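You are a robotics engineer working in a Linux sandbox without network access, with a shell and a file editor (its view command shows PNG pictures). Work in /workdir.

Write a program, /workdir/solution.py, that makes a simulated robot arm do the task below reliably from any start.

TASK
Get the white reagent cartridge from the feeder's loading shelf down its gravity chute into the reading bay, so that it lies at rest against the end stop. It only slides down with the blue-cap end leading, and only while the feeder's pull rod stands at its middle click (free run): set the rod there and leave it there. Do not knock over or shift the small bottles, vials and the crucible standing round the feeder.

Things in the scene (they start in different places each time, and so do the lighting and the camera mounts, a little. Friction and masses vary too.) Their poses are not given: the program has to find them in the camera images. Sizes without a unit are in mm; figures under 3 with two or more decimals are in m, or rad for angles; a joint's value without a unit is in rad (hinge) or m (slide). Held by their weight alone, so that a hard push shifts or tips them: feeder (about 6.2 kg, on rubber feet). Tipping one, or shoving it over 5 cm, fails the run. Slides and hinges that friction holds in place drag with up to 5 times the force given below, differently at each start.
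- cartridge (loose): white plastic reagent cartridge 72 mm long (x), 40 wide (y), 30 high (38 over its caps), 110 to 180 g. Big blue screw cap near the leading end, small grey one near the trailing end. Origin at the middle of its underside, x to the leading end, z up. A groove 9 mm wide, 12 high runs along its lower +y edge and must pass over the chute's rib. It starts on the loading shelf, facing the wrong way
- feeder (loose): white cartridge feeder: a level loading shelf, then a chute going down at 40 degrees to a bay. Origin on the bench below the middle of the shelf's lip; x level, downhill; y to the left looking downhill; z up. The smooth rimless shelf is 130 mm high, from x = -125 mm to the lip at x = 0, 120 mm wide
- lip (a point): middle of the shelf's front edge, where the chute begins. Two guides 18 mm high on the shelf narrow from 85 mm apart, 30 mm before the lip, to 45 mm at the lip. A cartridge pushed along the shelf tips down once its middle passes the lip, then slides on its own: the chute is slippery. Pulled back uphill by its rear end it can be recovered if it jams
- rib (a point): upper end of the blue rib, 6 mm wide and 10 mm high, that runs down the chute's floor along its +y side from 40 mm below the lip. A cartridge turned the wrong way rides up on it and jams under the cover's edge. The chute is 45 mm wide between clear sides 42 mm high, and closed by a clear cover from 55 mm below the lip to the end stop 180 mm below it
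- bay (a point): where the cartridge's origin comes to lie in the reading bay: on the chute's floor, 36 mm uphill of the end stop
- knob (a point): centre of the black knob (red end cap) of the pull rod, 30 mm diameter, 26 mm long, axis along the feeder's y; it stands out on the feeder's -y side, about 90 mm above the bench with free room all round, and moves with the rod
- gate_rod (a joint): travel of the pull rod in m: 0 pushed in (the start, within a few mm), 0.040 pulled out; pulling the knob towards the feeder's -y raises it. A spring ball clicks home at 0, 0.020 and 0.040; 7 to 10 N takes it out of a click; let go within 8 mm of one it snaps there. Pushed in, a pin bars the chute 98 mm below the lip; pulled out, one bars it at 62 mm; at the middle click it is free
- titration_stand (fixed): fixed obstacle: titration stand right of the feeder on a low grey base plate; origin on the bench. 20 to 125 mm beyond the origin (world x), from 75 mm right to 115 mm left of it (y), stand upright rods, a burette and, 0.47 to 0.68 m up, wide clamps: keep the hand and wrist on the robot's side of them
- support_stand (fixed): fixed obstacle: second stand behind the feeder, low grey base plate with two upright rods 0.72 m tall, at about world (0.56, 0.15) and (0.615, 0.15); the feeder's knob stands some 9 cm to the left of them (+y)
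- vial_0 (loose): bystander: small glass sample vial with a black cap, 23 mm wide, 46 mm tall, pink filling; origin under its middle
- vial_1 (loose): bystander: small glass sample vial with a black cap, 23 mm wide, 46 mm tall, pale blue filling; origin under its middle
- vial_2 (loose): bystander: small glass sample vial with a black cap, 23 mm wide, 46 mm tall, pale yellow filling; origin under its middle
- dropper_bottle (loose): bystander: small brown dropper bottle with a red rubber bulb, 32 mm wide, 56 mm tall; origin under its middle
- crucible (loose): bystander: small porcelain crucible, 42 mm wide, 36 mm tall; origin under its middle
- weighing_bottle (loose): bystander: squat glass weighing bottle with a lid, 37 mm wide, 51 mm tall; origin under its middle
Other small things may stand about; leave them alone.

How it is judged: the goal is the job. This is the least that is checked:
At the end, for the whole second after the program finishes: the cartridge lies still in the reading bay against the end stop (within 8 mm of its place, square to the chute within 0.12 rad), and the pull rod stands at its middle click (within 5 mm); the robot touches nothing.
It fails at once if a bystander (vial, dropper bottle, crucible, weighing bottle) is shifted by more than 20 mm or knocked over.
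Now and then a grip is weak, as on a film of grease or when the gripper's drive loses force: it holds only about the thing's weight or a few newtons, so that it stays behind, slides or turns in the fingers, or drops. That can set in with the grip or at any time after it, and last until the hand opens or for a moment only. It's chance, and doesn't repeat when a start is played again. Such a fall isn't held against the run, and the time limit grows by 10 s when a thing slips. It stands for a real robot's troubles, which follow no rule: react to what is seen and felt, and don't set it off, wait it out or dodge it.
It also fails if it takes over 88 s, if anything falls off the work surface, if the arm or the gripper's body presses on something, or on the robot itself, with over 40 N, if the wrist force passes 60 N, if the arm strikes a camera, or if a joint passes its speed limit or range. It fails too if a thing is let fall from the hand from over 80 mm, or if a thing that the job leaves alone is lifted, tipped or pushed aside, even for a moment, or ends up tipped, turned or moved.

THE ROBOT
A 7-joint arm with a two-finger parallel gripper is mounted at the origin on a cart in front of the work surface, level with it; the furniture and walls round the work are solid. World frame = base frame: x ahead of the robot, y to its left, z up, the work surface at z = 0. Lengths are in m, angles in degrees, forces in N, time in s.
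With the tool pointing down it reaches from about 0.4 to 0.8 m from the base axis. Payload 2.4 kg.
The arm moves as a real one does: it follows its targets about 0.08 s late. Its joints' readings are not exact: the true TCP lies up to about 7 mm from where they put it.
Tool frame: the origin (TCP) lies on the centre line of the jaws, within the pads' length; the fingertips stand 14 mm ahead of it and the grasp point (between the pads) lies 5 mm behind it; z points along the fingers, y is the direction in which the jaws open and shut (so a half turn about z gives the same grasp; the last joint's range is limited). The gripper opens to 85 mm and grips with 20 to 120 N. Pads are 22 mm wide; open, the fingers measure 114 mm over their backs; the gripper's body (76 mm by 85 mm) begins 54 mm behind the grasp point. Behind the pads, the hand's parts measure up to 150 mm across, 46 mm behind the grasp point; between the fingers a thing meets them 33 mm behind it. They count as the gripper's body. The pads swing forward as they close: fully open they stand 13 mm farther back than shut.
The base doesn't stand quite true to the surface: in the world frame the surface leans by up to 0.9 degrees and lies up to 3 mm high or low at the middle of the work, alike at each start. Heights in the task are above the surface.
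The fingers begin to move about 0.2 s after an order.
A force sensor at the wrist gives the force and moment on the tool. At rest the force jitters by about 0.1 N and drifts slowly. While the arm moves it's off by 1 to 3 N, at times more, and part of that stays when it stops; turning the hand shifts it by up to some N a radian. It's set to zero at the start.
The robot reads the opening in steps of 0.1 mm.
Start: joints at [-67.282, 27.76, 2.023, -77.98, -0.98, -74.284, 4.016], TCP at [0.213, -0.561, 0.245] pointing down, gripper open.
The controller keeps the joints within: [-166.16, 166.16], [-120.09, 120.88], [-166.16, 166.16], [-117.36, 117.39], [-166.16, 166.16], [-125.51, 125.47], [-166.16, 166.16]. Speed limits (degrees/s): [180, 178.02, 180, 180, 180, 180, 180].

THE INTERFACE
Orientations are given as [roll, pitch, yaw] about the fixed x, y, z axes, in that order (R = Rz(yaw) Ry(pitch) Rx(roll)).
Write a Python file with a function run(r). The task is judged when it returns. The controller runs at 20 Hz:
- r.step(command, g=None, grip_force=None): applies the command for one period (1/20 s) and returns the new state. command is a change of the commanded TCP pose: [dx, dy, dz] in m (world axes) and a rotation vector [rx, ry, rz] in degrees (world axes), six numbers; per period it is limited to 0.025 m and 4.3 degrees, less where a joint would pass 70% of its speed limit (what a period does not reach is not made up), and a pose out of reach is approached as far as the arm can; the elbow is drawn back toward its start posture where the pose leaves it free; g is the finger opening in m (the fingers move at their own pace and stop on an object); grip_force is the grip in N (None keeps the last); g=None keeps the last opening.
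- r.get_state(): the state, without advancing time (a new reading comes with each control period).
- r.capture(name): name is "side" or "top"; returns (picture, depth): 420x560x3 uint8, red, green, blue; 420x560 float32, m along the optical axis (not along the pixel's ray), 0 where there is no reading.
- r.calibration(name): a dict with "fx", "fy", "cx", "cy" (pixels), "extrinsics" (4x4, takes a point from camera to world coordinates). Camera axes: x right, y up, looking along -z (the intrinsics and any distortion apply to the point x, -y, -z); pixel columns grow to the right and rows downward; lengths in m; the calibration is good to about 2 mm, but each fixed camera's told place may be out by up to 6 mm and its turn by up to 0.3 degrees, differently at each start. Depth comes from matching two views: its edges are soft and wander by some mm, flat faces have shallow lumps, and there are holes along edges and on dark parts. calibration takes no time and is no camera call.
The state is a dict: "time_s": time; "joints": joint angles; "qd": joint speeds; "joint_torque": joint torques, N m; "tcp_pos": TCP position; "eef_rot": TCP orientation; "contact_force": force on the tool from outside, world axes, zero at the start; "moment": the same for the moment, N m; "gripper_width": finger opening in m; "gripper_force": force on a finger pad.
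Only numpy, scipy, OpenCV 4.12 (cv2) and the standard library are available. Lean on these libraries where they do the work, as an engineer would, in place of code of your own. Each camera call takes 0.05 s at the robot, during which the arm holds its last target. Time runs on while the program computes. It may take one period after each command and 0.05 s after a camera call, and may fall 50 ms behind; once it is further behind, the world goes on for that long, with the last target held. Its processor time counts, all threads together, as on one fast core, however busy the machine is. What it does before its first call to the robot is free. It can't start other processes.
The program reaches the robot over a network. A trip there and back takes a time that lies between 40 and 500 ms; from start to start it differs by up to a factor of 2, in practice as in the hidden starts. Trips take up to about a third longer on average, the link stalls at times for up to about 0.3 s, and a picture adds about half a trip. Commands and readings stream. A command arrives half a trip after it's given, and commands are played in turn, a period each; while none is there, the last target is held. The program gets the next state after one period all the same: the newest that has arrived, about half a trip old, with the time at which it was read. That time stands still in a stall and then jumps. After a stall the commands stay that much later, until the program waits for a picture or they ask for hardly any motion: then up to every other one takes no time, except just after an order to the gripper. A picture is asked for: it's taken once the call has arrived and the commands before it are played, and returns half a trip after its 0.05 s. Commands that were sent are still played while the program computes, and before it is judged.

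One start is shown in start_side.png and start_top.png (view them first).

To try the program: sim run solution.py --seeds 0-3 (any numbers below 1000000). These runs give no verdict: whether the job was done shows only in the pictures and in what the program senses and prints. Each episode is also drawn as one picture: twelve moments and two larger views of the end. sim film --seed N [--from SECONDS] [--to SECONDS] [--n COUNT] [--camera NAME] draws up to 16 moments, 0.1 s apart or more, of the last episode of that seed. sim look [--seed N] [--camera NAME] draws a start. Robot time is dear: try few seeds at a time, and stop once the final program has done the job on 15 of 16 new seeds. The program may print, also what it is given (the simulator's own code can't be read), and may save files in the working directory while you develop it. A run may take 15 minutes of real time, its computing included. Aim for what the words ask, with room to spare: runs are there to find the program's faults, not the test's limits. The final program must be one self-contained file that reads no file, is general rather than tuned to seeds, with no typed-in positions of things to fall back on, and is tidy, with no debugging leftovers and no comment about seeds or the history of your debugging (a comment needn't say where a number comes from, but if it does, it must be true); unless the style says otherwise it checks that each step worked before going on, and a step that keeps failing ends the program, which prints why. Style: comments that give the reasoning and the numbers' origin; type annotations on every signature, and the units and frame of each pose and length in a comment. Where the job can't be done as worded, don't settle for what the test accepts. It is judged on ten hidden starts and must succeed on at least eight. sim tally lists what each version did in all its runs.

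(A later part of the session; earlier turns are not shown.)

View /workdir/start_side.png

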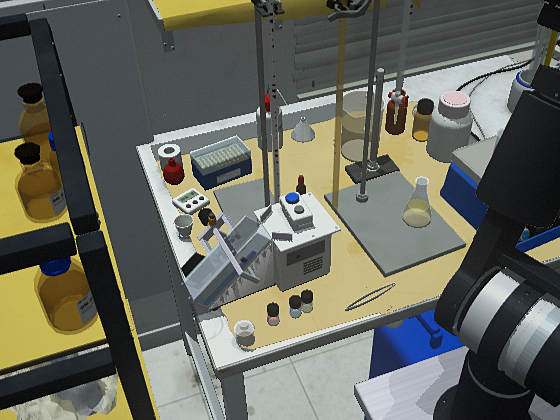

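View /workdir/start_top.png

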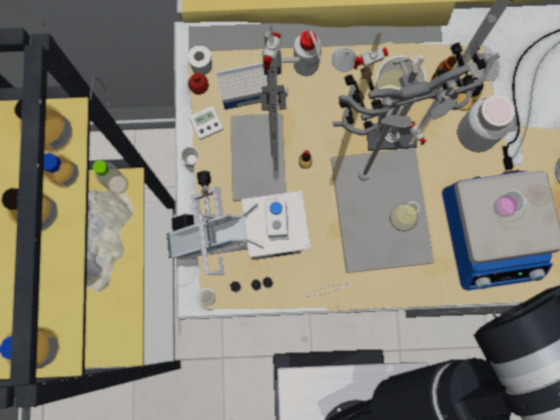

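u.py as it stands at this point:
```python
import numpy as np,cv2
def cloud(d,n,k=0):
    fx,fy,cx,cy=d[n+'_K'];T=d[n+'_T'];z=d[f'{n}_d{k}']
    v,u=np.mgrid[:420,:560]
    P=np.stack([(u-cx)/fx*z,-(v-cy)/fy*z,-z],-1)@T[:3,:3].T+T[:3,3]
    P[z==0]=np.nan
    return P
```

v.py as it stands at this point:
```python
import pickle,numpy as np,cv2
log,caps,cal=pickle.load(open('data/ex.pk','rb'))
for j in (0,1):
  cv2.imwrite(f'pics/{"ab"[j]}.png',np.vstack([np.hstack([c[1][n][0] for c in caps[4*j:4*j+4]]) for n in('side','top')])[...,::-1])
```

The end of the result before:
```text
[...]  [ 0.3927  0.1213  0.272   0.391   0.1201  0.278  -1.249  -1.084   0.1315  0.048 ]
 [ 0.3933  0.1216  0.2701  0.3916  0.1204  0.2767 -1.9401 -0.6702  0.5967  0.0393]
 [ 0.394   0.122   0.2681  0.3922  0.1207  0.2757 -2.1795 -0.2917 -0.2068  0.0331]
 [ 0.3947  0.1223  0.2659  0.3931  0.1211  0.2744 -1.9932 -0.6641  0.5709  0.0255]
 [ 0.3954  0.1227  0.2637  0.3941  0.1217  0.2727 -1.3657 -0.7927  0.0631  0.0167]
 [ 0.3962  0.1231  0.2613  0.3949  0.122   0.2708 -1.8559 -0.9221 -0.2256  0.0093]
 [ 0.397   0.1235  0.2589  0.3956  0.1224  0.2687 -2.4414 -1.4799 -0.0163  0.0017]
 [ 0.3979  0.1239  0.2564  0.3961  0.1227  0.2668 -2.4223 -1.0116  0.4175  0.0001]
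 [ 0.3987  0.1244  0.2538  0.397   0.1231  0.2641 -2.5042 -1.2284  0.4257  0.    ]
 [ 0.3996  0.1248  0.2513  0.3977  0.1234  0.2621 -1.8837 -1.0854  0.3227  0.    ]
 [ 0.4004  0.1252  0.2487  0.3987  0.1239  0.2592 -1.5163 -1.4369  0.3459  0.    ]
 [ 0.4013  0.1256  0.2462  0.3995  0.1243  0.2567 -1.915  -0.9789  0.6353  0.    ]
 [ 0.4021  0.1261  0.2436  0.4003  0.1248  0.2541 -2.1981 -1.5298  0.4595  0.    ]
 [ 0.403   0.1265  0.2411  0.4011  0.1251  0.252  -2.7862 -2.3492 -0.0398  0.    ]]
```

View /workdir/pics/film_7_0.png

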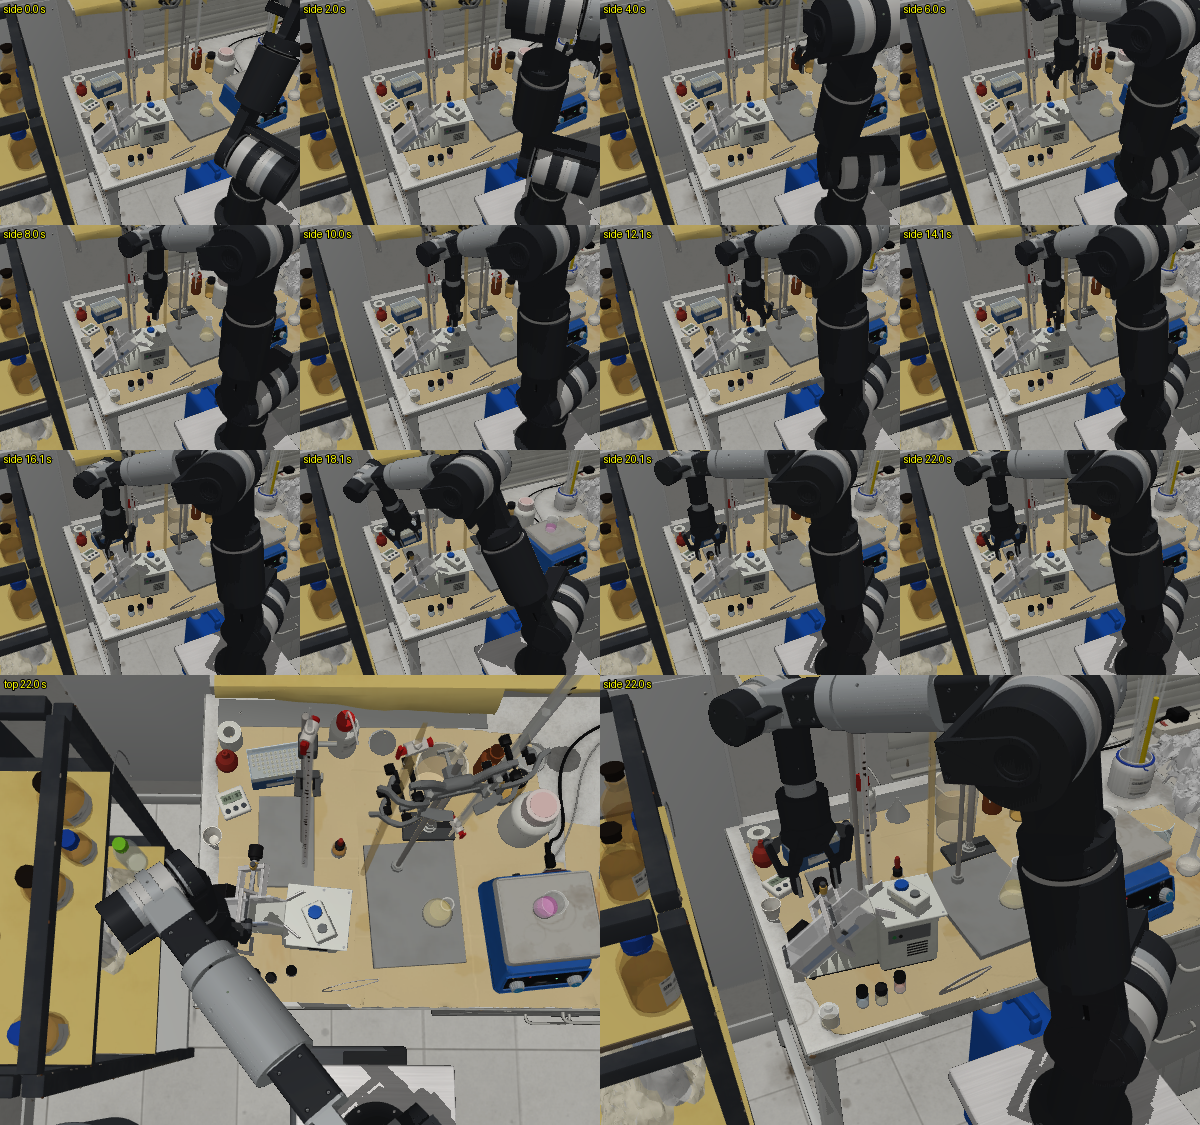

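```bash
cd /workdir; cat > v.py <<'E'
import pickle,numpy as np,cv2
from u import *
np.set_printoptions(suppress=True,linewidth=160,precision=4)
log,caps,cal=pickle.load(open('data/ex.pk','rb'))
for k in (0,1,2,5):
  s,c=caps[k]; out=[]
  for n in('top',):
    d={n+'_K':[cal[n][a] for a in('fx','fy','cx','cy')],n+'_T':np.array(cal[n]['extrinsics']),n+'_d0':c[n][1]}
    P=cloud(d,n).reshape(-1,3)-s['tcp_pos']; az=np.arctan2(s['tcp_pos'][1],s['tcp_pos'][0])
    L=np.c_[P[:,0]*np.cos(az)+P[:,1]*np.sin(az),-P[:,0]*np.sin(az)+P[:,1]*np.cos(az),P[:,2]]
    m=(L[:,0]>-.03)&(L[:,0]<.09)&(abs(L[:,1])<.13)&(L[:,2]>.27)&(L[:,2]<.37)
    print(k,np.percentile(L[m],[0.5,99.5],axis=0).T.ravel())
E
python3 v.py
cat > per.py <<'E'
from u import *
from scipy.optimize import least_squares
def proj(d,n,P):
    fx,fy,cx,cy=d[n+'_K'];T=d[n+'_T'];q=(P-T[:3,3])@T[:3,:3]
    return np.stack([cx+fx*q[...,0]/-q[...,2],cy-fy*q[...,1]/-q[...,2]],-1)
def ortho(d,n,pose,z,xr=(-.14,.16),yr=(-.17,.1),res=.0005):
    X,Y=np.meshgrid(np.arange(*xr,res),np.arange(yr[1],yr[0],-res));c,s=np.cos(pose[2]),np.sin(pose[2])
    uv=proj(d,n,np.stack([pose[0]+c*X-s*Y,pose[1]+s*X+c*Y,X*0+z],-1)).astype('f4')
    return cv2.remap(d[n+'_im0'],uv[...,0],uv[...,1],cv2.INTER_CUBIC)
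if __name__=='__main__':
  o=[]
  for i in range(6):
    d=np.load(f'data/g{i}.npz');P=cloud(d,'top')
    m=((P[...,2]>.11)&(P[...,2]<.18)&(P[...,0]<.53)&(P[...,0]>.3)&(P[...,1]>0)&(P[...,1]<.25)).astype('u1')
    m=cv2.morphologyEx(m,cv2.MORPH_CLOSE,np.ones((3,3)));m=cv2.morphologyEx(m,cv2.MORPH_OPEN,cv2.getStructuringElement(2,(35,35)))
    Q=P[(m>0)&np.isfinite(P[...,0])]; print(Q.mean(0))
    o.append(ortho(d,'top',(*Q.mean(0)[:2]+[0,.06],np.pi/2),.13))
  cv2.imwrite('pics/a.png',np.vstack([np.hstack(o[:3]),np.hstack(o[3:])])[...,::-1])
E
python3 per.py
```

View /workdir/pics/a.png

```text
0 [-0.0297  0.0342 -0.0127  0.1103  0.2769  0.339 ]
1 [-0.0296  0.0327 -0.0153  0.109   0.276   0.3383]
2 [-0.0295  0.0286 -0.0177  0.1059  0.2773  0.3387]
5 [-0.0297  0.0316 -0.0209  0.1073  0.273   0.3431]
[0.43281652 0.12529405 0.13705661]
[0.43408696 0.16753652 0.13578812]
[0.42190126 0.14801154 0.13651905]
[0.42466886 0.12975666 0.13378456]
[0.43337438 0.13923114 0.130292  ]
[0.43995251 0.15489682 0.12978081]
```

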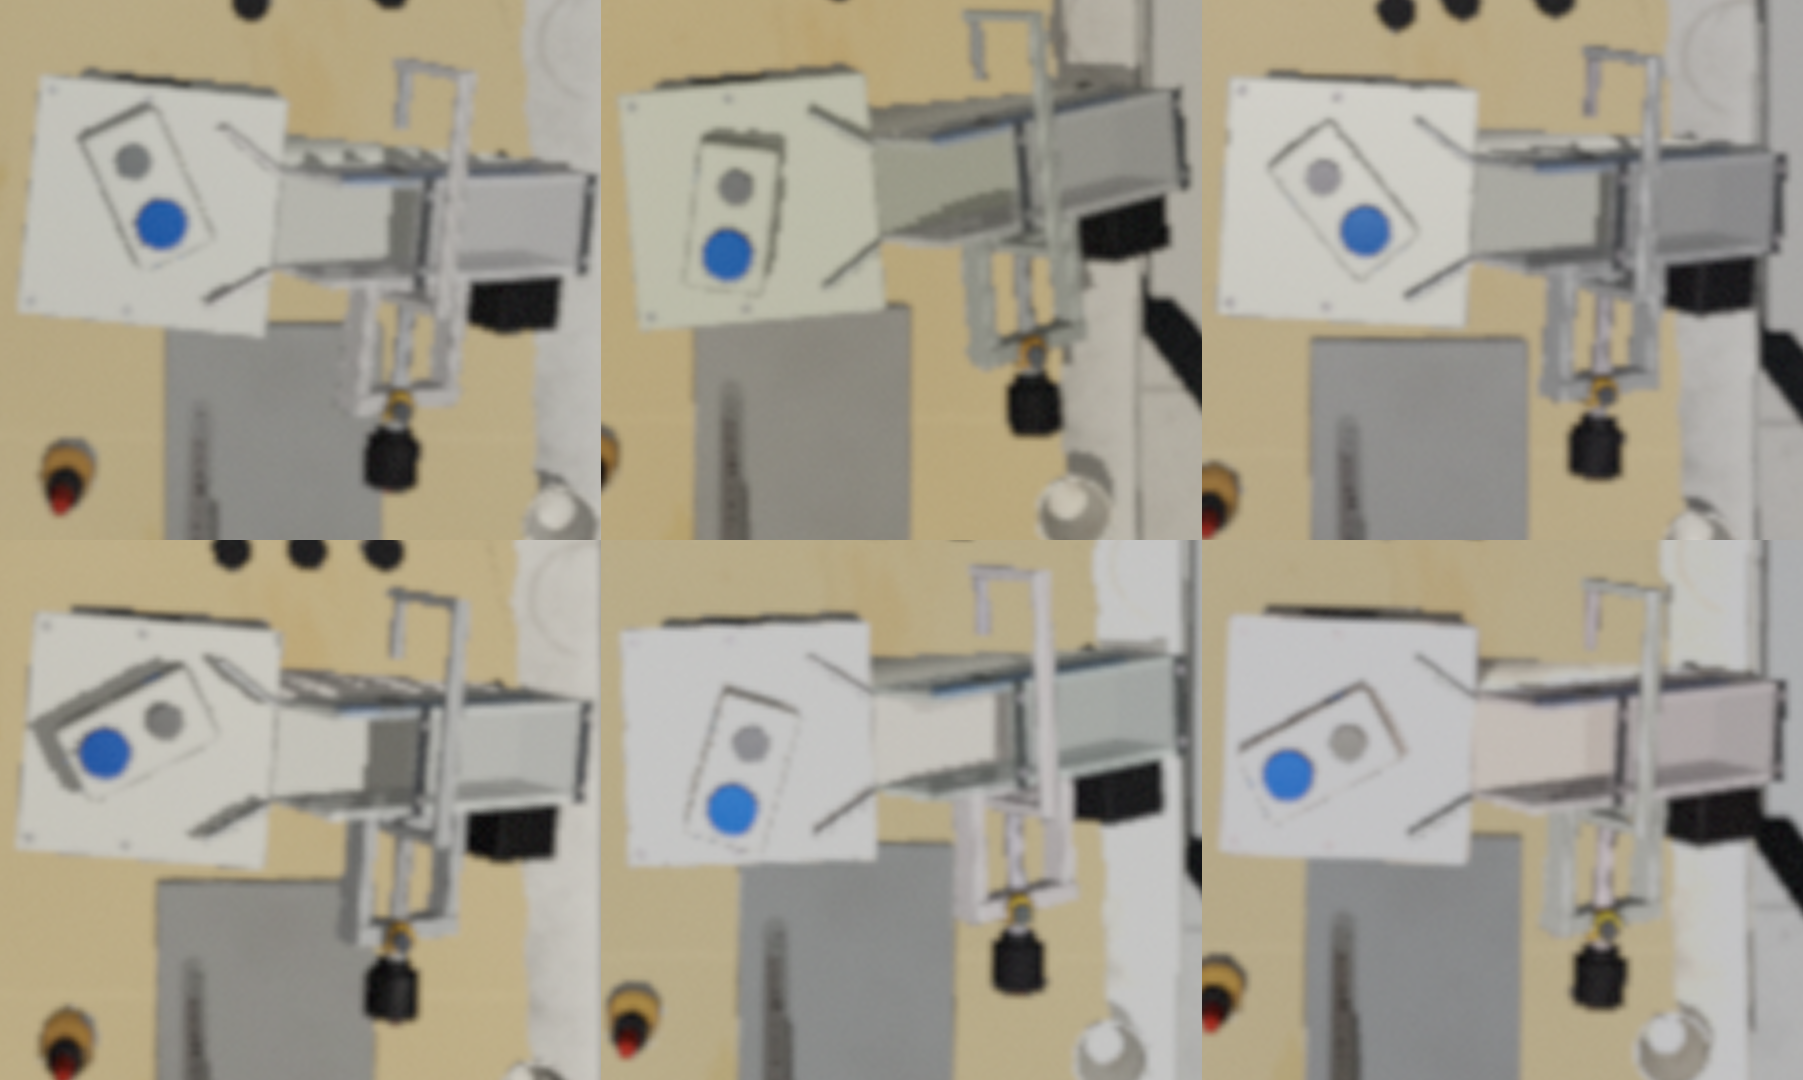

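```bash
cd /workdir; cat > vis.py <<'E'
from __future__ import annotations
import cv2
import numpy as np
from dataclasses import dataclass
from typing import Any
from scipy.optimize import least_squares
Array = np.ndarray
SHELF_Z=.13;SHELF_LEN=.125;SHELF_HALF=.06
CAP_Z=.034;BLUE_X=.017;GREY_X=-.017;BLUE_R=.012;GREY_R=.0085
KNOB_X=.062;KNOB_Y=-.12;KNOB_Z=.09
class StepFailed(Exception): pass
@dataclass(frozen=True)
class Frame:
    x: float
    y: float
    yaw: float
    def axes(self):
        c,s=np.cos(np.radians(self.yaw)),np.sin(np.radians(self.yaw))
        return np.array([[c,-s],[s,c]])
    def to_world(self,p): return np.asarray(p)@self.axes().T+(self.x,self.y)
    def to_local(self,p): return (np.asarray(p)-(self.x,self.y))@self.axes()
def grid(x0,x1,y0,y1,step):
    return np.stack(np.meshgrid(np.arange(x0,x1+step/2,step),np.arange(y0,y1+step/2,step)),-1)
class View:
    def __init__(self,picture,depth,cal):
        self.cal=cal;self.pose=np.array(cal['extrinsics'])
        self.rgb=picture.astype(np.float32)
        v,u=np.indices(depth.shape)
        rays=np.stack([(u-cal['cx'])/cal['fx'],(cal['cy']-v)/cal['fy'],-np.ones(depth.shape)],-1)
        self.rays=rays@self.pose[:3,:3].T
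        z=self.pose[2,3]+self.rays[...,2]*depth
        self.height=cv2.medianBlur(np.where(depth>0,z,0).astype(np.float32),5)
    def sample(self,image,xy,z):
        p=np.concatenate([xy,np.broadcast_to(z,xy.shape[:-1])[...,None]],-1)
        q=((p-self.pose[:3,3])@self.pose[:3,:3]).astype(np.float32)
        u=self.cal['cx']-self.cal['fx']*q[...,0]/q[...,2];v=self.cal['cy']+self.cal['fy']*q[...,1]/q[...,2]
        return cv2.remap(image,u.astype(np.float32),v.astype(np.float32),cv2.INTER_LINEAR)
    def on_plane(self,u,v,z):
        ray=cv2.getRectSubPix(self.rays.astype(np.float32),(1,1),(float(u),float(v)))[0,0]
        return (self.pose[:3,3]+ray*(z-self.pose[2,3])/ray[2])[:2]
def find_blue_cap(view):
    blue=(view.rgb[...,2]-view.rgb[...,0]>50)&(abs(view.height-SHELF_Z-CAP_Z)<.018)
    n,_,stats,cent=cv2.connectedComponentsWithStats(blue.astype(np.uint8))
    out=[]
    px=(view.pose[2,3]-SHELF_Z-CAP_Z)/view.cal['fx']
    for s,c in zip(stats[1:],cent[1:]):
        w,h,area=s[2]*px,s[3]*px,s[4]*px*px
        xy=view.on_plane(*c,SHELF_Z+CAP_Z)
        if .018<min(w,h) and max(w,h)<.034 and area>.6*w*h: out.append(xy)
    return out
def coarse_feeder(view,near):
    step=.003
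    t=grid(-.147,.06,-.081,.081,step);x,y=t[...,0],abs(t[...,1])
    solid=((x>-SHELF_LEN)&(x<0)&(y<SHELF_HALF))|((x>=0)&(y<.025))
    tpl=np.where(solid,1,-1).astype(np.float32);tpl[(x>.025)&~solid]=0
    raised=(view.height>.07).astype(np.float32)*2-1
    area=grid(-.147,.185,-.141,.141,step)
    best=(-1,None)
    for yaw in range(-180,180,3):
        f=Frame(*near,yaw)
        score=cv2.matchTemplate(view.sample(raised,f.to_world(area),SHELF_Z),tpl,cv2.TM_CCORR)
        _,top,_,(i,j)=cv2.minMaxLoc(score)
        if top>best[0]: best=(top,Frame(*f.to_world(area[j,i]-t[0,0]),yaw))
    print('score',best[0]/abs(tpl).sum())
    return best[1]
def refine_feeder(view,f):
    edges=[((-SHELF_LEN,-.054),(-SHELF_LEN,.054),(-1,0),28),((-.119,SHELF_HALF),(-.006,SHELF_HALF),(0,1),28),((-.119,-SHELF_HALF),(-.006,-SHELF_HALF),(0,-1),28),((0,.038),(0,.054),(1,0),5),((0,-.038),(0,-.054),(1,0),5)]
    pts=np.vstack([np.linspace(a,b,n) for a,b,_,n in edges]);nor=np.vstack([np.tile(o,(n,1)) for _,_,o,n in edges])
    blue=np.ascontiguousarray(view.rgb[...,2])
    for reach in(.008,.004):
        s=np.arange(-reach,reach+1e-6,.00025)
        prof=view.sample(blue,f.to_world(pts[:,None]+s[None,:,None]*nor[:,None]),SHELF_Z)
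        fall=-np.gradient(cv2.GaussianBlur(prof,(0,1),4,borderType=cv2.BORDER_REPLICATE),axis=1)
        seen=f.to_world(pts+s[fall.argmax(1),None]*nor)
        fit=least_squares(lambda p:((Frame(*p).to_local(seen)-pts)*nor).sum(1),[f.x,f.y,f.yaw],loss='cauchy',f_scale=.0007,x_scale=[.001,.001,1])
        f=Frame(*fit.x)
    print('edge',[round(np.median(a)*1e3,2) for a in np.split(fit.fun,[28,56,84,89])],np.mean(abs(fit.fun)<.0015))
    return f
def centroid(g,w): return (g*w[...,None]).sum((0,1))/w.sum()
def find_cartridge(view,cap):
    z=SHELF_Z+CAP_Z
    g=grid(-.018,.018,-.018,.018,.0005)+cap
    c=view.sample(view.rgb,g,z);b=c[...,2]-c[...,0]
    blue=centroid(g,(b>(b.max()+np.percentile(b,10))/2)*1.)
    body=grid(-.032,.032,-.016,.016,.004)-(BLUE_X,0)
    yaws=np.arange(-180,180,3)
    hs=[view.sample(view.height,Frame(*blue,a).to_world(body),z).mean() for a in yaws]
    rough=yaws[np.argmax(hs)]
    g=Frame(*blue,rough).to_world(grid(-.024,.024,-.024,.024,.0005)+(GREY_X-BLUE_X,0))
    grey=view.sample(view.rgb,g,z).mean(-1)
    t=np.linalg.norm(grid(-.013,.013,-.013,.013,.0005),axis=-1)
    tpl=cv2.GaussianBlur((t>GREY_R).astype(np.float32),(0,0),3)
    sc=cv2.matchTemplate(grey,tpl,cv2.TM_CCOEFF_NORMED,mask=(t<.013).astype(np.float32))
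    _,top,_,(i,j)=cv2.minMaxLoc(sc)
    gc=g[j+26,i+26];d=blue-gc
    yaw=np.degrees(np.arctan2(d[1],d[0]))
    print('cart rough',rough,'yaw',round(yaw,1),'sep',np.linalg.norm(d).round(4),'score',round(top,2),'blue r',np.sqrt((b>(b.max()+np.percentile(b,10))/2).sum()/np.pi)*.5)
    return Frame(*(blue-BLUE_X*d/np.linalg.norm(d)),yaw)
def find_knob(view,f):
    g=grid(KNOB_X-.025,KNOB_X+.025,KNOB_Y-.065,KNOB_Y+.022,.0005)
    v=view.sample(view.rgb,f.to_world(g),KNOB_Z).max(-1)
    m=(v<np.percentile(v,5)+35).astype(np.uint8)
    m=cv2.morphologyEx(m,cv2.MORPH_OPEN,np.ones((25,25),np.uint8))
    print('knob',centroid(g,m*1.).round(4),m.sum()*.25,np.percentile(v,5),np.array(cv2.boundingRect(m)[2:])/2)
    return centroid(g,m*1.)
E
cat > v.py <<'E'
from vis import *
import time
o=[]
for i in range(6):
  d=np.load(f'data/g{i}.npz');cal=dict(zip(('fx','fy','cx','cy'),d['top_K']),extrinsics=d['top_T'])
  for k in (0,1):
    t=time.time();V=View(d[f'top_im{k}'],d[f'top_d{k}'],cal);caps=find_blue_cap(V);print('---',i,caps)
    f0=coarse_feeder(V,caps[0]);f=refine_feeder(V,f0);c=find_cartridge(V,caps[0]);kn=find_knob(V,f)
    print(np.round([f0.x,f0.y,f0.yaw,f.x,f.y,f.yaw],4),f.to_local((c.x,c.y)).round(4),'knobw',f.to_world(kn).round(3),time.time()-t)
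  a=V.sample(V.rgb,f.to_world(grid(-.14,.08,-.08,.08,.0004)),.13).astype('u1')
  P=lambda p:np.round((np.array(p)+(.14,.08))/.0004).astype('i4')
  cv2.polylines(a,[P([(0,.06),(0,-.06),(-.125,-.06),(-.125,.06)])],True,(255,0,0));cv2.polylines(a,[P([(-.03,.0425),(0,.0225)]),P([(-.03,-.0425),(0,-.0225)])],False,(255,0,0))
  b=V.sample(V.rgb,c.to_world(grid(-.055,.055,-.03,.03,.0002)),.16).astype('u1');cv2.rectangle(b,(95,50),(455,250),(255,0,0))
  o.append(np.vstack([a[::-1],b[::-1]]))
cv2.imwrite('pics/a.png',np.vstack([np.hstack(o[:3]),np.hstack(o[3:])])[...,::-1])
E
python3 v.py
```

View /workdir/pics/a.png

```text
--- 0 [array([0.43916656, 0.12665368])]
score 0.92000127
edge [np.float64(-0.01), np.float64(-0.24), np.float64(-0.22), np.float64(-0.28), np.float64(0.01)] 1.0
cart rough 27 yaw 24.4 sep 0.0335 score 0.99 blue r 11.500337286765333
knob [ 0.0722 -0.1245] 651.0 27.98203 [24.  28.5]
[ 0.4392  0.184  84.      0.4419  0.1838 84.1897] [-0.0656  0.0116] knobw [0.573 0.243] 1.2676656246185303
--- 0 [array([0.43916656, 0.12665368])]
score 0.9144498
edge [np.float64(-0.12), np.float64(-0.13), np.float64(-0.24), np.float64(-0.23), np.float64(-0.27)] 1.0
cart rough 27 yaw 24.4 sep 0.0335 score 0.99 blue r 11.524530359636643
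knob [ 0.0722 -0.1245] 651.25 27.626368 [24.  28.5]
[ 0.4395  0.187  84.      0.4418  0.1837 84.2042] [-0.0656  0.0116] knobw [0.573 0.243] 1.0952632427215576
--- 1 [array([0.45556796, 0.15030487])]
score 0.9348011
edge [np.float64(-0.09), np.float64(-0.46), np.float64(-0.71), np.float64(-0.76), np.float64(-0.92)] 1.0
cart rough -9 yaw -7.3 sep 0.0335 score 0.99 blue r 11.600237255513248
knob [ 0.073  -0.1241] 642.0 24.942968 [24.5 28.5]
[ 0.4265  0.2257 96.      0.4293  0.2253 95.1647] [-0.0733 -0.0027] knobw [0.546 0.309] 1.153820514678955
--- 1 [array([0.45556796, 0.15030487])]
score 0.9359261
edge [np.float64(-0.13), np.float64(-0.53), np.float64(-0.72), np.float64(-0.99), np.float64(-0.99)] 1.0
cart rough -9 yaw -7.3 sep 0.0335 score 0.99 blue r 11.600237255513248
knob [ 0.073 -0.124] 642.5 24.931055 [24.5 28.5]
[ 0.4305  0.2271 93.      0.4293  0.2253 95.1223] [-0.0733 -0.0027] knobw [0.546 0.309] 1.1675446033477783
--- 2 [array([0.43197143, 0.149012  ])]
score 0.89603895
edge [np.float64(-0.05), np.float64(-0.28), np.float64(-0.47), np.float64(-0.23), np.float64(-0.45)] 0.9787234042553191
cart rough 39 yaw 37.3 sep 0.0335 score 0.98 blue r 11.483025313550227
knob [ 0.0729 -0.1252] 648.0 33.40332 [24. 29.]
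[ 0.426   0.2064 87.      0.4264  0.2031 86.7836] [-0.0645  0.0044] knobw [0.555 0.269] 1.131000280380249
--- 2 [array([0.43197143, 0.149012  ])]
score 0.90788203
edge [np.float64(-0.1), np.float64(-0.32), np.float64(-0.43), np.float64(-0.3), np.float64(-0.29)] 0.9893617021276596
cart rough 36 yaw 37.7 sep 0.0335 score 0.98 blue r 11.465687201119065
knob [ 0.0729 -0.1251] 647.0 33.0 [24. 29.]
[ 0.426   0.207  84.      0.4265  0.203  86.7528] [-0.0646  0.0043] knobw [0.556 0.269] 0.9934637546539307
--- 3 [array([0.42577197, 0.10278164])]
score 0.89409906
edge [np.float64(-0.01), np.float64(-0.06), np.float64(-0.2), np.float64(-0.48), np.float64(0.19)] 1.0
cart rough -63 yaw -60.4 sep 0.0325 score 0.96 blue r 11.572764778212246
knob [ 0.072  -0.1251] 640.75 27.86211 [24.5 28. ]
[ 0.4273  0.1898 87.      0.4298  0.1867 85.2958] [-0.0698  0.0068] knobw [0.56  0.248] 1.0665473937988281
--- 3 [array([0.42576298, 0.1028912 ])]
score 0.8824603
edge [np.float64(-0.09), np.float64(-0.04), np.float64(-0.23), np.float64(-0.4), np.float64(-0.01)] 1.0
cart rough -66 yaw -59.9 sep 0.0327 score 0.96 blue r 11.55900405422743
knob [ 0.0719 -0.1251] 641.0 26.964258 [24.5 28. ]
[ 0.4289  0.19   84.      0.4297  0.1867 85.318 ] [-0.0699  0.0069] knobw [0.56  0.248] 1.1640963554382324
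--- 4 [array([0.4618461 , 0.12529823])]
score 0.93168724
edge [np.float64(-0.02), np.float64(-0.39), np.float64(-0.36), np.float64(-0.48), np.float64(0.21)] 1.0
cart rough -18 yaw -15.4 sep 0.0335 score 0.98 blue r 11.527982368208784
knob [ 0.072  -0.1242] 616.0 32.40625 [23.5 27.5]
[ 0.4318  0.1973 90.      0.4332  0.1954 91.9568] [-0.0661 -0.0099] knobw [0.555 0.272] 1.0734076499938965
--- 4 [array([0.4618229 , 0.12549155])]
score 0.9332594
edge [np.float64(-0.0), np.float64(-0.26), np.float64(-0.37), np.float64(-0.25), np.float64(0.25)] 1.0
cart rough -15 yaw -15.9 sep 0.0335 score 0.98 blue r 11.54867275105708
knob [ 0.072  -0.1246] 616.0 32.5 [23.5 27.5]
[ 0.4309  0.199  93.      0.4331  0.1954 92.0112] [-0.066 -0.01 ] knobw [0.555 0.272] 1.0650379657745361
--- 5 [array([0.45133321, 0.11827061])]
score 0.9171769
edge [np.float64(-0.03), np.float64(-0.01), np.float64(0.01), np.float64(-0.46), np.float64(-0.02)] 1.0
cart rough -60 yaw -60.8 sep 0.034 score 0.96 blue r 11.534883286137944
knob [ 0.0721 -0.1252] 594.25 32.070507 [23. 27.]
[ 0.4412  0.2119 87.      0.4419  0.2106 87.6664] [-0.0773 -0.004 ] knobw [0.57  0.278] 1.092757225036621
--- 5 [array([0.45133321, 0.11827061])]
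score 0.9337745
edge [np.float64(0.0), np.float64(-0.01), np.float64(0.01), np.float64(-0.25), np.float64(-0.0)] 0.9893617021276596
cart rough -63 yaw -61.3 sep 0.034 score 0.96 blue r 11.545226928885475
knob [ 0.0721 -0.1252] 594.5 32.4375 [23. 27.]
[ 0.4412  0.2119 87.      0.4419  0.2106 87.6568] [-0.0772 -0.0041] knobw [0.57  0.278] 1.102717638015747
```

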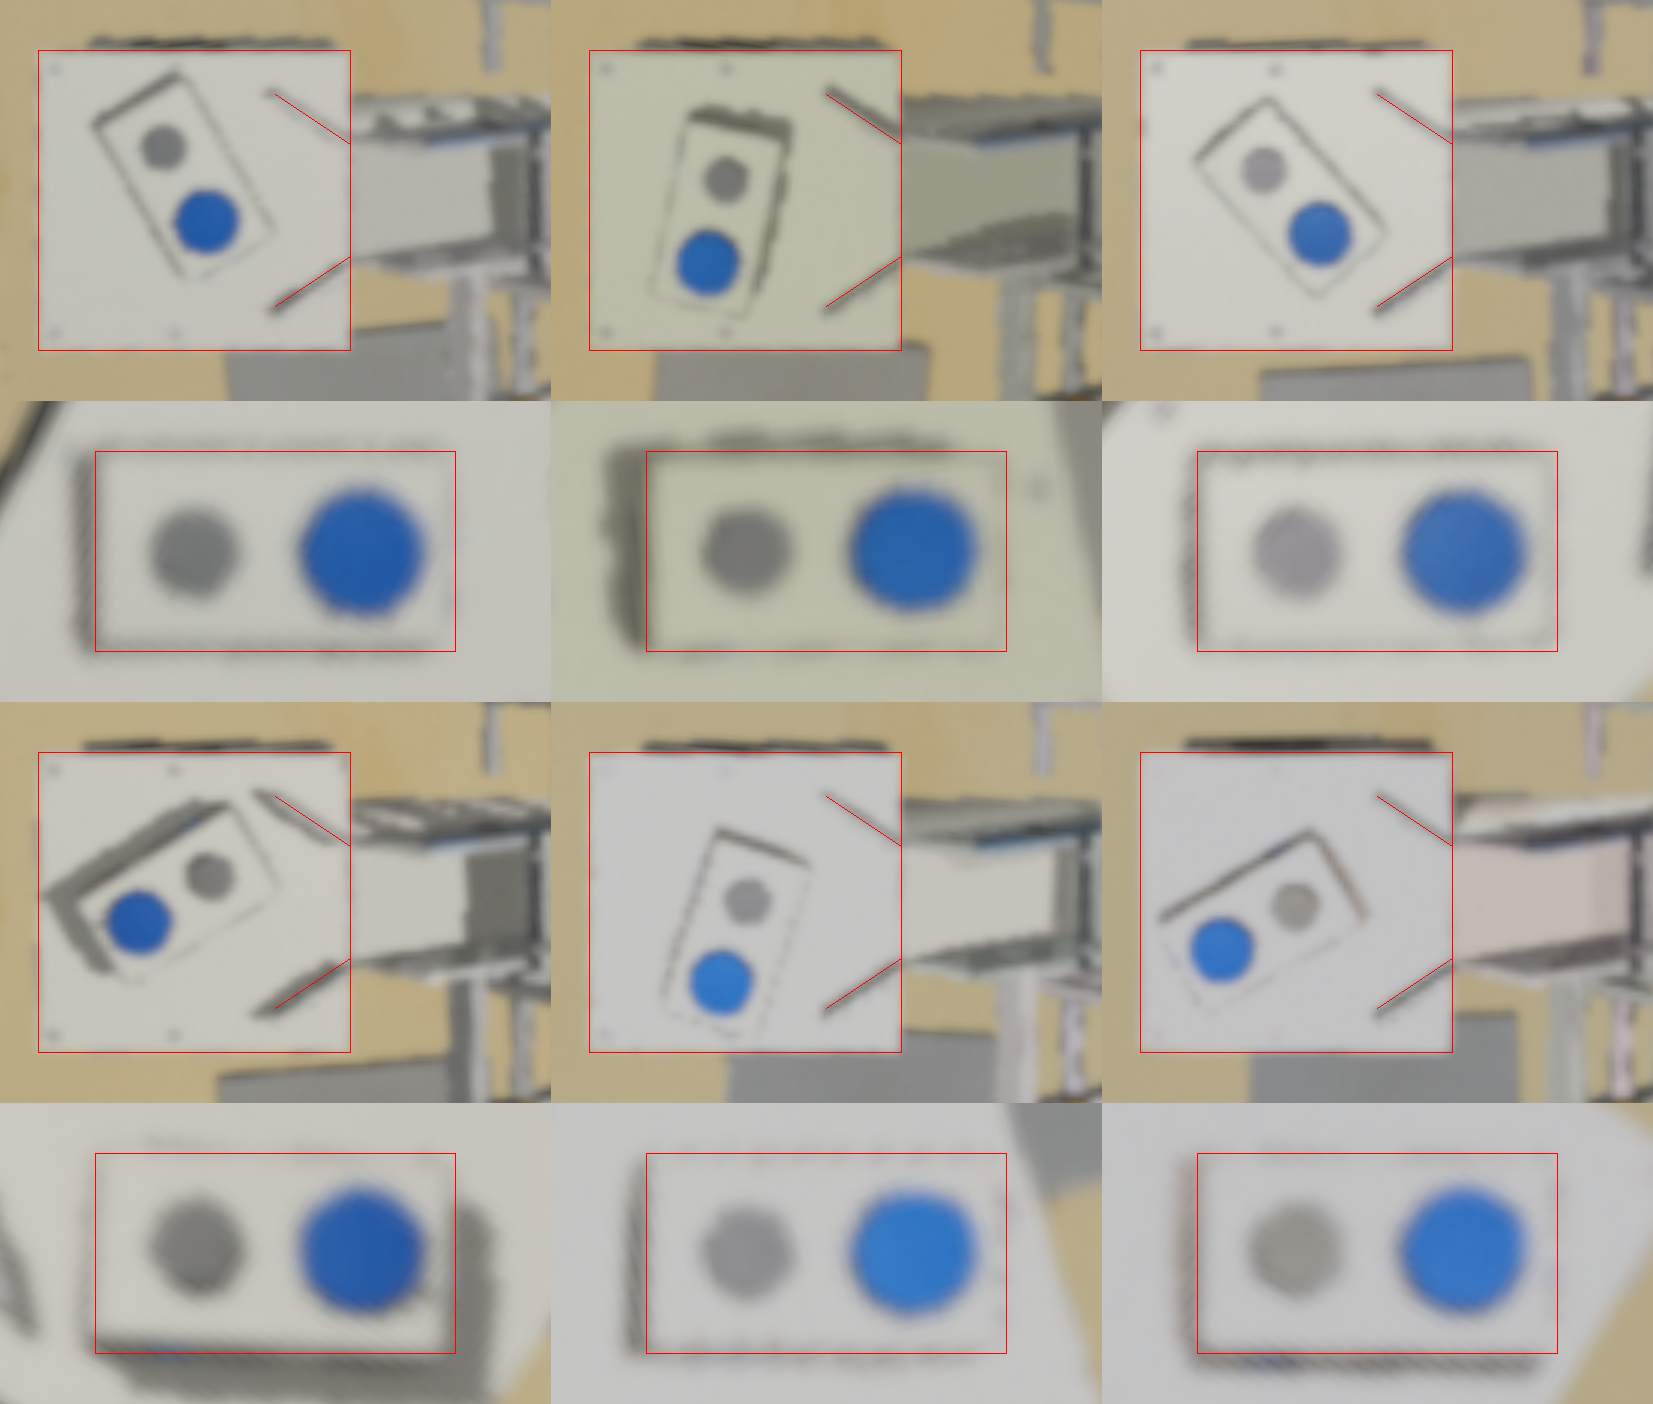

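```bash
cd /workdir; cat > solution.py <<'E'
"""Send the reagent cartridge down the feeder's chute into the reading bay."""
from __future__ import annotations

from dataclasses import dataclass
from typing import Any

import cv2
import numpy as np
from scipy.optimize import least_squares
from scipy.spatial.transform import Rotation

Array = np.ndarray
cv2.setNumThreads(1)

SHELF_Z, SHELF_LEN, SHELF_HALF = 0.130, 0.125, 0.060
CAP_Z, BLUE_X, GREY_X, GREY_R = 0.034, 0.017, -0.0165, 0.0085
KNOB_X, KNOB_Y, KNOB_Z = 0.073, -0.1247, 0.090
CART_HALF_LEN, CART_WIDTH = 0.036, 0.040
MIDDLE_CLICK = 0.020
TIP = 0.014
PERIOD = 0.05
LOOK = (0.38, -0.05, 0.25)
HOVER_Z = 0.205


class StepFailed(Exception):
    pass


def wrap(angle: float) -> float:
    return (angle + 180.0) % 360.0 - 180.0


@dataclass(frozen=True)
class Frame:
    x: float
    y: float
    yaw: float

    def axes(self) -> Array:
        c, s = np.cos(np.radians(self.yaw)), np.sin(np.radians(self.yaw))
        return np.array([[c, -s], [s, c]])

    def to_world(self, p: Any) -> Array:
        return np.asarray(p) @ self.axes().T + (self.x, self.y)

    def to_local(self, p: Any) -> Array:
        return (np.asarray(p) - (self.x, self.y)) @ self.axes()


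def grid(x0, x1, y0, y1, step):
    return np.stack(np.meshgrid(np.arange(x0, x1 + step / 2, step), np.arange(y0, y1 + step / 2, step)), -1)


def centroid(points, mask):
    return points[mask].mean(0)


class View:
    def __init__(self, picture, depth, cal):
        pose = np.array(cal["extrinsics"])
        self.origin = pose[:3, 3]
        k = np.array([[cal["fx"], 0, cal["cx"]], [0, cal["fy"], cal["cy"]], [0, 0, 1]])
        self.project = k @ np.diag([1, -1, -1]) @ pose[:3, :3].T
        self.back = np.linalg.inv(self.project)
        self.rgb = picture.astype(np.float32)
        v, u = np.ogrid[:depth.shape[0], :depth.shape[1]]
        z = self.origin[2] + depth * (self.back[2, 0] * u + self.back[2, 1] * v + self.back[2, 2])
        self.height = cv2.medianBlur(np.where(depth > 0, z, 0).astype(np.float32), 5)

    def sample(self, image, xy, z):
        to_image = self.project @ np.array([[1, 0, -self.origin[0]], [0, 1, -self.origin[1]], [0, 0, z - self.origin[2]]])
        pixels = cv2.perspectiveTransform(xy.astype(np.float32), to_image)
        return cv2.remap(image, pixels, None, cv2.INTER_LINEAR)

    def on_plane(self, u, v, z):
        ray = self.back @ (u, v, 1.0)
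        return (self.origin + ray * (z - self.origin[2]) / ray[2])[:2]


def find_blue_caps(view):
    z = SHELF_Z + CAP_Z
    blue = (view.rgb[..., 2] - view.rgb[..., 0] > 50) & (abs(view.height - z) < 0.018)
    _, _, stats, centres = cv2.connectedComponentsWithStats(blue.astype(np.uint8))
    pixel = np.linalg.norm(view.on_plane(1, 0, z) - view.on_plane(0, 0, z))
    return [view.on_plane(*c, z) for (_, _, w, h, area), c in zip(stats[1:], centres[1:])
            if 0.017 < min(w, h) * pixel and max(w, h) * pixel < 0.036 and area > 0.6 * w * h]


def search_feeder(view, near):
    step = 0.004
    cells = grid(-0.146, 0.062, -0.082, 0.082, step)
    x, y = cells[..., 0], abs(cells[..., 1])
    solid = ((x > -SHELF_LEN) & (x < 0) & (y < SHELF_HALF)) | ((x >= 0) & (y < 0.025))
    template = np.where(solid, 1, np.where(x > 0.025, 0, -1)).astype(np.float32)
    raised = np.where(view.height > SHELF_Z / 2, 1, -1).astype(np.float32)
    area = grid(-0.146, 0.186, -0.142, 0.142, step)
    found = []
    for yaw in range(-180, 180, 4):
        points = Frame(*near, yaw).axes()
        frame = Frame(*near, yaw)
        scores = cv2.matchTemplate(view.sample(raised, frame.to_world(area), SHELF_Z), template, cv2.TM_CCORR)
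        _, score, _, (i, j) = cv2.minMaxLoc(scores)
        found.append((score / abs(template).sum(), Frame(*frame.to_world(area[j, i] - cells[0, 0]), yaw)))
    return max(found, key=lambda f: f[0])


def fit_feeder(view, feeder):
    rear, side = -SHELF_LEN, SHELF_HALF
    edges = [((rear, -0.054), (rear, 0.054), (-1, 0), 28),
             ((-0.119, side), (-0.006, side), (0, 1), 28), ((-0.119, -side), (-0.006, -side), (0, -1), 28),
             ((0, 0.038), (0, 0.054), (1, 0), 5), ((0, -0.038), (0, -0.054), (1, 0), 5)]
    points = np.vstack([np.linspace(a, b, n) for a, b, _, n in edges])
    normals = np.vstack([np.tile(out, (n, 1)) for _, _, out, n in edges])
    blue = np.ascontiguousarray(view.rgb[..., 2])
    for reach in (0.009, 0.004):
        s = np.arange(-reach, reach, 0.00025)
        profiles = view.sample(blue, feeder.to_world(points[:, None] + s[:, None] * normals[:, None]), SHELF_Z)
        slope = np.gradient(cv2.GaussianBlur(profiles, (0, 1), 4, borderType=cv2.BORDER_REPLICATE), axis=1)
        seen = feeder.to_world(points + s[slope.argmin(1), None] * normals)
        fit = least_squares(lambda p: ((Frame(*p).to_local(seen) - points) * normals).sum(1),
                            [feeder.x, feeder.y, feeder.yaw], loss="cauchy", f_scale=0.0007, x_scale=[0.001, 0.001, 1])
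        feeder = Frame(*fit.x)
    if np.mean(abs(fit.fun) < 0.002) < 0.6:
        raise StepFailed("the shelf's edges are not seen")
    return feeder


def fit_cartridge(view, cap):
    z = SHELF_Z + CAP_Z
    points = grid(-0.018, 0.018, -0.018, 0.018, 0.0005) + cap
    colour = view.sample(view.rgb, points, z)
    blueness = colour[..., 2] - colour[..., 0]
    blue = centroid(points, blueness > (blueness.max() + np.percentile(blueness, 10)) / 2)
    body = grid(-0.032, 0.032, -0.016, 0.016, 0.004) - (BLUE_X, 0)
    rough = max(range(-180, 180, 4), key=lambda a: view.sample(view.height, Frame(*blue, a).to_world(body), z).mean())
    points = Frame(*blue, rough).to_world(grid(-0.024, 0.024, -0.024, 0.024, 0.0005) + (GREY_X - BLUE_X, 0))
    radius = np.linalg.norm(grid(-0.013, 0.013, -0.013, 0.013, 0.0005), axis=-1)
    template = cv2.GaussianBlur((radius > GREY_R).astype(np.float32), (0, 0), 3)
    scores = cv2.matchTemplate(view.sample(view.rgb, points, z).mean(-1), template, cv2.TM_CCOEFF_NORMED,
                               mask=(radius < 0.013).astype(np.float32))
    _, score, _, (i, j) = cv2.minMaxLoc(np.nan_to_num(scores, posinf=0, neginf=0))
    axis = blue - points[j + len(radius) // 2, i + len(radius) // 2]
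    length = np.linalg.norm(axis)
    if score < 0.6 or abs(length - (BLUE_X - GREY_X)) > 0.005:
        raise StepFailed("the cartridge's grey cap is not seen")
    return Frame(*(blue - BLUE_X * axis / length), np.degrees(np.arctan2(axis[1], axis[0])))


def find_knob(view, feeder):
    points = grid(KNOB_X - 0.025, KNOB_X + 0.025, KNOB_Y - 0.062, KNOB_Y + 0.022, 0.0005)
    shade = view.sample(view.rgb, feeder.to_world(points), KNOB_Z).max(-1)
    dark = cv2.morphologyEx((shade < np.percentile(shade, 5) + 35).astype(np.uint8), cv2.MORPH_OPEN, np.ones((25, 25), np.uint8))
    if not 450 < dark.sum() * 0.25 < 1100:
        raise StepFailed("the knob is not seen")
    return centroid(points, dark > 0)


@dataclass
class Scene:
    feeder: Frame
    cartridge: Frame | None
    knob: Array

    @property
    def rod(self):
        return KNOB_Y - self.knob[1]


def observe(r, feeder):
    view = View(*r.capture("top"), r.calibration("top"))
    caps = find_blue_caps(view)
    if feeder is None:
        score, feeder = max((search_feeder(view, c) for c in caps), key=lambda f: f[0], default=(0, None))
        if score < 0.7:
            raise StepFailed("no feeder with a cartridge on it is seen")
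    feeder = fit_feeder(view, feeder)
    cartridge = None
    for cap in caps:
        if np.linalg.norm(feeder.to_local(cap) + (SHELF_LEN / 2, 0)) < 0.1:
            c = fit_cartridge(view, cap)
            cartridge = Frame(*feeder.to_local((c.x, c.y)), wrap(c.yaw - feeder.yaw))
    return Scene(feeder, cartridge, find_knob(view, feeder))


def orientation(pose):
    return Rotation.from_euler("xyz", [180 + pose[4], 0, pose[3]], degrees=True)


class Arm:
    def __init__(self, r):
        self.r = r
        self.state = r.get_state()
        self.pose = np.r_[self.state["tcp_pos"], self.state["eef_rot"][2], 0.0]
        self.rotation = Rotation.from_euler("xyz", self.state["eef_rot"], degrees=True)

    @property
    def force(self):
        return np.array(self.state["contact_force"])

    @property
    def width(self):
        return self.state["gripper_width"]

    def step(self, pose, opening=None, grip=None):
        rotation = orientation(pose)
        command = np.r_[pose[:3] - self.pose[:3], (rotation * self.rotation.inv()).as_rotvec(degrees=True)]
        self.state = self.r.step(command, opening, grip)
        self.pose, self.rotation = np.array(pose), rotation

    def lead(self):
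        return float(np.linalg.norm(self.pose[:3] - self.state["tcp_pos"]))

    def settle(self):
        for _ in range(24):
            self.step(self.pose)
            if self.lead() < 0.001 and np.abs(self.state["qd"]).max() < 2.0:
                return
        print("not settled", self.lead())

    def move(self, *goals, speed=0.25, opening=None, limit=15.0, ramp=9):
        path = [self.pose]
        for goal in goals:
            change = np.asarray(goal) - path[-1]
            n = int(np.ceil(max(np.linalg.norm(change[:3]) / speed, np.linalg.norm(change[3:]) / 75.0, PERIOD) / PERIOD))
            path += list(path[-1] + np.outer(np.arange(1, n + 1) / n, change))
        window = np.hanning(ramp + 2)[1:-1]
        steps = np.column_stack([np.convolve(d, window / window.sum()) for d in np.diff(path, axis=0).T])
        rest = self.force
        for pose in self.pose + np.cumsum(steps, 0):
            self.step(pose, opening)
            opening = None
            if np.linalg.norm(self.force - rest) > limit:
                raise StepFailed("contact")
        self.settle()

    def creep(self, goal, speed, limit):
        rest, start = self.force, self.pose
        length = np.linalg.norm(goal[:3] - start[:3])
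        todo = list(np.linspace(start, goal, int(np.ceil(length / speed / PERIOD)) + 1)[1:])
        for _ in range(2 * len(todo) + 20):
            self.step(todo.pop(0) if todo and self.lead() < 0.3 * speed + 0.001 else self.pose)
            if np.linalg.norm(self.force - rest) > limit:
                self.step(np.r_[self.state["tcp_pos"], self.pose[3:]])
                return False
            if not todo and self.lead() < 0.001:
                return True
        return False

    def fingers(self, opening, grip=None):
        self.step(self.pose, opening, grip)
        widths = []
        for i in range(40):
            self.step(self.pose)
            widths.append(self.width)
            if abs(self.width - opening) < 0.002 or (i > 9 and np.ptp(widths[-4:]) < 0.0003 and self.state["gripper_force"] > 2):
                break
        return self.width


class Job:
    def __init__(self, r):
        self.r, self.arm = r, Arm(r)
        self.scene = observe(r, None)
        self.offset = np.zeros(2)
        self.note("start")

    def note(self, what):
        s = self.scene
        c = s.cartridge
        print(f"{self.arm.state['time_s']:.1f} {what}: feeder {s.feeder.x:.4f} {s.feeder.y:.4f} {s.feeder.yaw:.1f} rod {s.rod*1e3:.1f} kx {s.knob[0]*1e3:.1f}",
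              c and f"cart {c.x*1e3:.1f} {c.y*1e3:.1f} {c.yaw:.1f}", "offset", (self.offset * 1e3).round(1))

    def pose(self, xy, z, yaw, tilt=0.0):
        return np.r_[self.scene.feeder.to_world(np.asarray(xy) - self.offset), z, yaw, tilt]

    def swing_in(self, yaw):
        p = self.arm.pose
        a0, a1 = np.arctan2(p[1], p[0]), np.arctan2(LOOK[1], LOOK[0])
        way = [np.r_[0.39 * np.cos(a), 0.39 * np.sin(a), 0.30, y, 0] for a, y in zip(np.linspace(a0, a1, 6)[1:-1], np.linspace(p[3], yaw, 6)[1:-1])]
        self.arm.move(*way, np.r_[LOOK, yaw, 0], speed=0.35, ramp=13)

    def look(self, *via):
        p = self.arm.pose
        self.arm.move(np.r_[p[:2], HOVER_Z, p[3:]], *via, np.r_[LOOK, p[3], 0])
        self.scene = observe(self.r, self.scene.feeder)

    def yaws(self):
        end = self.scene.feeder.yaw + (0 if self.scene.cartridge.yaw < 30 else -180)
        return end + self.scene.cartridge.yaw, end

    def place(self):
        arm, c = self.arm, self.scene.cartridge
        yaw0, yaw1 = self.yaws()
        target = np.array([-0.072 if abs(c.yaw) > 20 else -0.050, 0])
        z = SHELF_Z + TIP + 0.010
        arm.move(self.pose((c.x, c.y), HOVER_Z, yaw0), self.pose((c.x, c.y), z + 0.032, yaw0), opening=0.062)
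        print(" down", arm.creep(self.pose((c.x, c.y), z, yaw0), 0.03, 5.0), arm.force.round(1))
        print(" width", arm.fingers(0.025, 40.0), arm.force.round(1))
        up = self.pose((c.x, c.y), z + 0.004, yaw0)
        if abs(c.yaw) > 20:
            arm.move(up, self.pose(target, z + 0.004, yaw0 + 0.15 * (yaw1 - yaw0)), self.pose(target, z + 0.004, yaw1), speed=0.04)
        else:
            arm.move(up, self.pose(target, z + 0.004, yaw1), speed=0.04)
        print(" width", arm.width, arm.force.round(1))
        print(" set", arm.creep(self.pose(target, z + 0.0005, yaw1), 0.015, 4.0), arm.force.round(1))
        arm.fingers(0.058)
        self.look()
        n = self.scene.cartridge
        if abs(n.yaw) < 4:
            self.offset[1] += n.y
            k, s = 1 - np.cos(np.radians(c.yaw)), np.sin(np.radians(c.yaw))
            self.offset[0] += k * (n.x - target[0] + n.y * s) / (k * k + 0.1)
        self.note("placed")

    def set_rod(self):
        arm, feeder, knob = self.arm, self.scene.feeder, self.scene.knob
        yaw = feeder.yaw - 90
        tilt = -np.clip(np.degrees(np.arcsin((0.33 - feeder.to_world(knob)[1]) / 0.30)), 4, 18)
        grasp = self.pose(knob, KNOB_Z, yaw, tilt)
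        back = np.r_[-orientation(grasp).as_matrix()[:, 2], 0, 0]
        gate = np.r_[0.44, grasp[1], 0.23, yaw, tilt]
        arm.move(gate, grasp + 0.12 * back, grasp + 0.035 * back, opening=0.060)
        print(" down", arm.creep(grasp, 0.03, 5.0), arm.force.round(1))
        jaws = orientation(grasp).as_matrix()[:, 1]
        rest = arm.force
        for g in np.r_[np.arange(0.056, 0.026, -0.001), np.full(10, 0.024)]:
            push = (arm.force - rest) @ jaws
            shift = np.clip(0.00008 * np.sign(push) * max(abs(push) - 1.0, 0), -0.0008, 0.0008)
            arm.step(arm.pose + np.r_[shift * jaws, 0, 0], g, 20.0)
        print(" centred", ((arm.pose - grasp)[:3] @ jaws * 1e3).round(1), arm.width, (arm.force - rest).round(1))
        print(" width", arm.fingers(0.015, 60.0), (arm.force - rest).round(1))
        pull = np.r_[-feeder.axes()[:, 1] * (MIDDLE_CLICK - self.scene.rod), 0, 0, 0]
        print(" pull", arm.creep(arm.pose + pull, 0.02, 35.0), (arm.force - rest).round(1))
        arm.fingers(0.056)
        arm.move(arm.pose + 0.12 * back, gate, np.r_[LOOK, yaw + 45, 0])
        self.scene = observe(self.r, feeder)
        self.note("rod")

    def push(self):
        arm, c = self.arm, self.scene.cartridge
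        yaw = self.scene.feeder.yaw
        z = SHELF_Z + TIP + 0.010
        start = (c.x - CART_HALF_LEN - 0.011 - 0.012, 0)
        arm.move(self.pose(start, HOVER_Z, yaw), self.pose(start, z + 0.032, yaw), opening=0.010)
        print(" down", arm.creep(self.pose(start, z, yaw), 0.03, 5.0), arm.force.round(1))
        self.probe()
        print(" push", arm.creep(self.pose((-0.011 - 0.020, 0), z, yaw), 0.03, 8.0), arm.force.round(1))
        self.look()
        self.note("pushed")

    def probe(self):
        pass

    def lined_up(self):
        c = self.scene.cartridge
        return c.x > -0.060 and abs(c.y) < 0.002 and abs(c.yaw) < 3


def run(r):
    job = Job(r)
    job.swing_in(job.yaws()[0])
    job.place()
    job.set_rod()
    for _ in range(2):
        if not job.lined_up():
            job.place()
    job.push()
E
cat > mkdev.sh <<'E'
#!/bin/bash
# dev.py = solution + recorder (+ optional extra file)
cat solution.py > dev.py
[ -n "$1" ] && cat $1 >> dev.py
cat >> dev.py <<'F'

_run = run
def run(r):
    import pickle, os
    class P:
        log=[];caps=[]
        def step(s,c,g=None,grip_force=None):
            st=r.step(c,g,grip_force); s.log.append((np.array(c),g,st)); return st
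        def get_state(s): return r.get_state()
        def calibration(s,n): return r.calibration(n)
        def capture(s,n):
            o=r.capture(n); s.caps.append((n,r.get_state()['time_s'],o)); return o
    p=P(); s0=r.get_state()
    try: _run(p)
    finally:
        p.capture('side')
        name=f"data/r_{r.calibration('top')['extrinsics'][0][3]*1e5:.0f}.pk"; print(name)
        pickle.dump((s0,p.log,p.caps,{n:r.calibration(n) for n in('side','top')}),open(name,'wb'))
F
E
chmod +x mkdev.sh
cat > probe.py <<'E'

def _probe(self):
    a=self.arm; p=a.pose.copy(); a.settle(); f0=a.force
    ok=a.creep(p-np.r_[0,0,.022,0,0],0.006,2.5)
    print(' probe',ok,'tip above nominal shelf',round((a.pose[2]-TIP-SHELF_Z)*1e3,1))
    a.move(p,speed=.03,limit=60)
Job.probe=_probe
E
./mkdev.sh probe.py; sim run dev.py --seeds 0
```

```text
seed 0: ran (47.52 s, 0.14 s of it while the program computed)
  peaks (forces smoothed over 0.04 s; joint_speed as a share of its limit): {'wrist_N': 14.44, 'joint_speed': 0.67}
  printed:
    0.0 start: feeder 0.4419 0.1837 84.2 rod -0.2 kx 72.3 cart -65.6 11.5 -59.6 offset [0. 0.]
    not settled 0.0005233457712981302
    not settled 0.0005114895626283568
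     down True [-2.1 -1.2 -0.2]
     width 0.039104 [-2.4 -1.3  3. ]
    not settled 0.0005018065051954593
     width 0.039104 [-1.3 -2.7 -1.3]
     set True [-1.3 -2.9 -1.5]
    13.8 placed: feeder 0.4418 0.1837 84.2 rod -0.2 kx 72.3 cart -79.4 -5.2 -1.3 offset [-4.2 -5.2]
     down True [-1.8 -0.3 -0.7]
     centred -0.7 0.029223999999999997 [0.1 3.4 1. ]
     width 0.028079999999999997 [0.6 4.8 2.8]
     pull True [-0.4  5.9  0.9]
    26.9 rod: feeder 0.4417 0.1836 84.2 rod 20.2 kx 72.4 cart -79.3 -5.1 -1.3 offset [-4.2 -5.2]
     down True [-1.3 -2.8 -0.1]
     width 0.039104 [-2.5 -1.9  6.3]
     width 0.039104 [-1.2 -2.6 -1.4]
     set True [-1.2 -2.6 -1.2]
    35.2 placed: feeder 0.4417 0.1837 84.2 rod 20.2 kx 72.3 cart -49.6 -0.8 -0.2 offset [-4.2 -5.9]
     down True [-1.3 -2.5  0. ]
     probe False tip above nominal shelf -1.4
     push True [-1.2 -2.7  0.2]
    45.8 pushed: feeder 0.4417 0.1838 84.2 rod 20.2 kx 72.3 None offset [-4.2 -5.9]
    data/r_23248.pk
seed 0 drawn, picture: /workdir/pics/film_8_0.png
1 run
```

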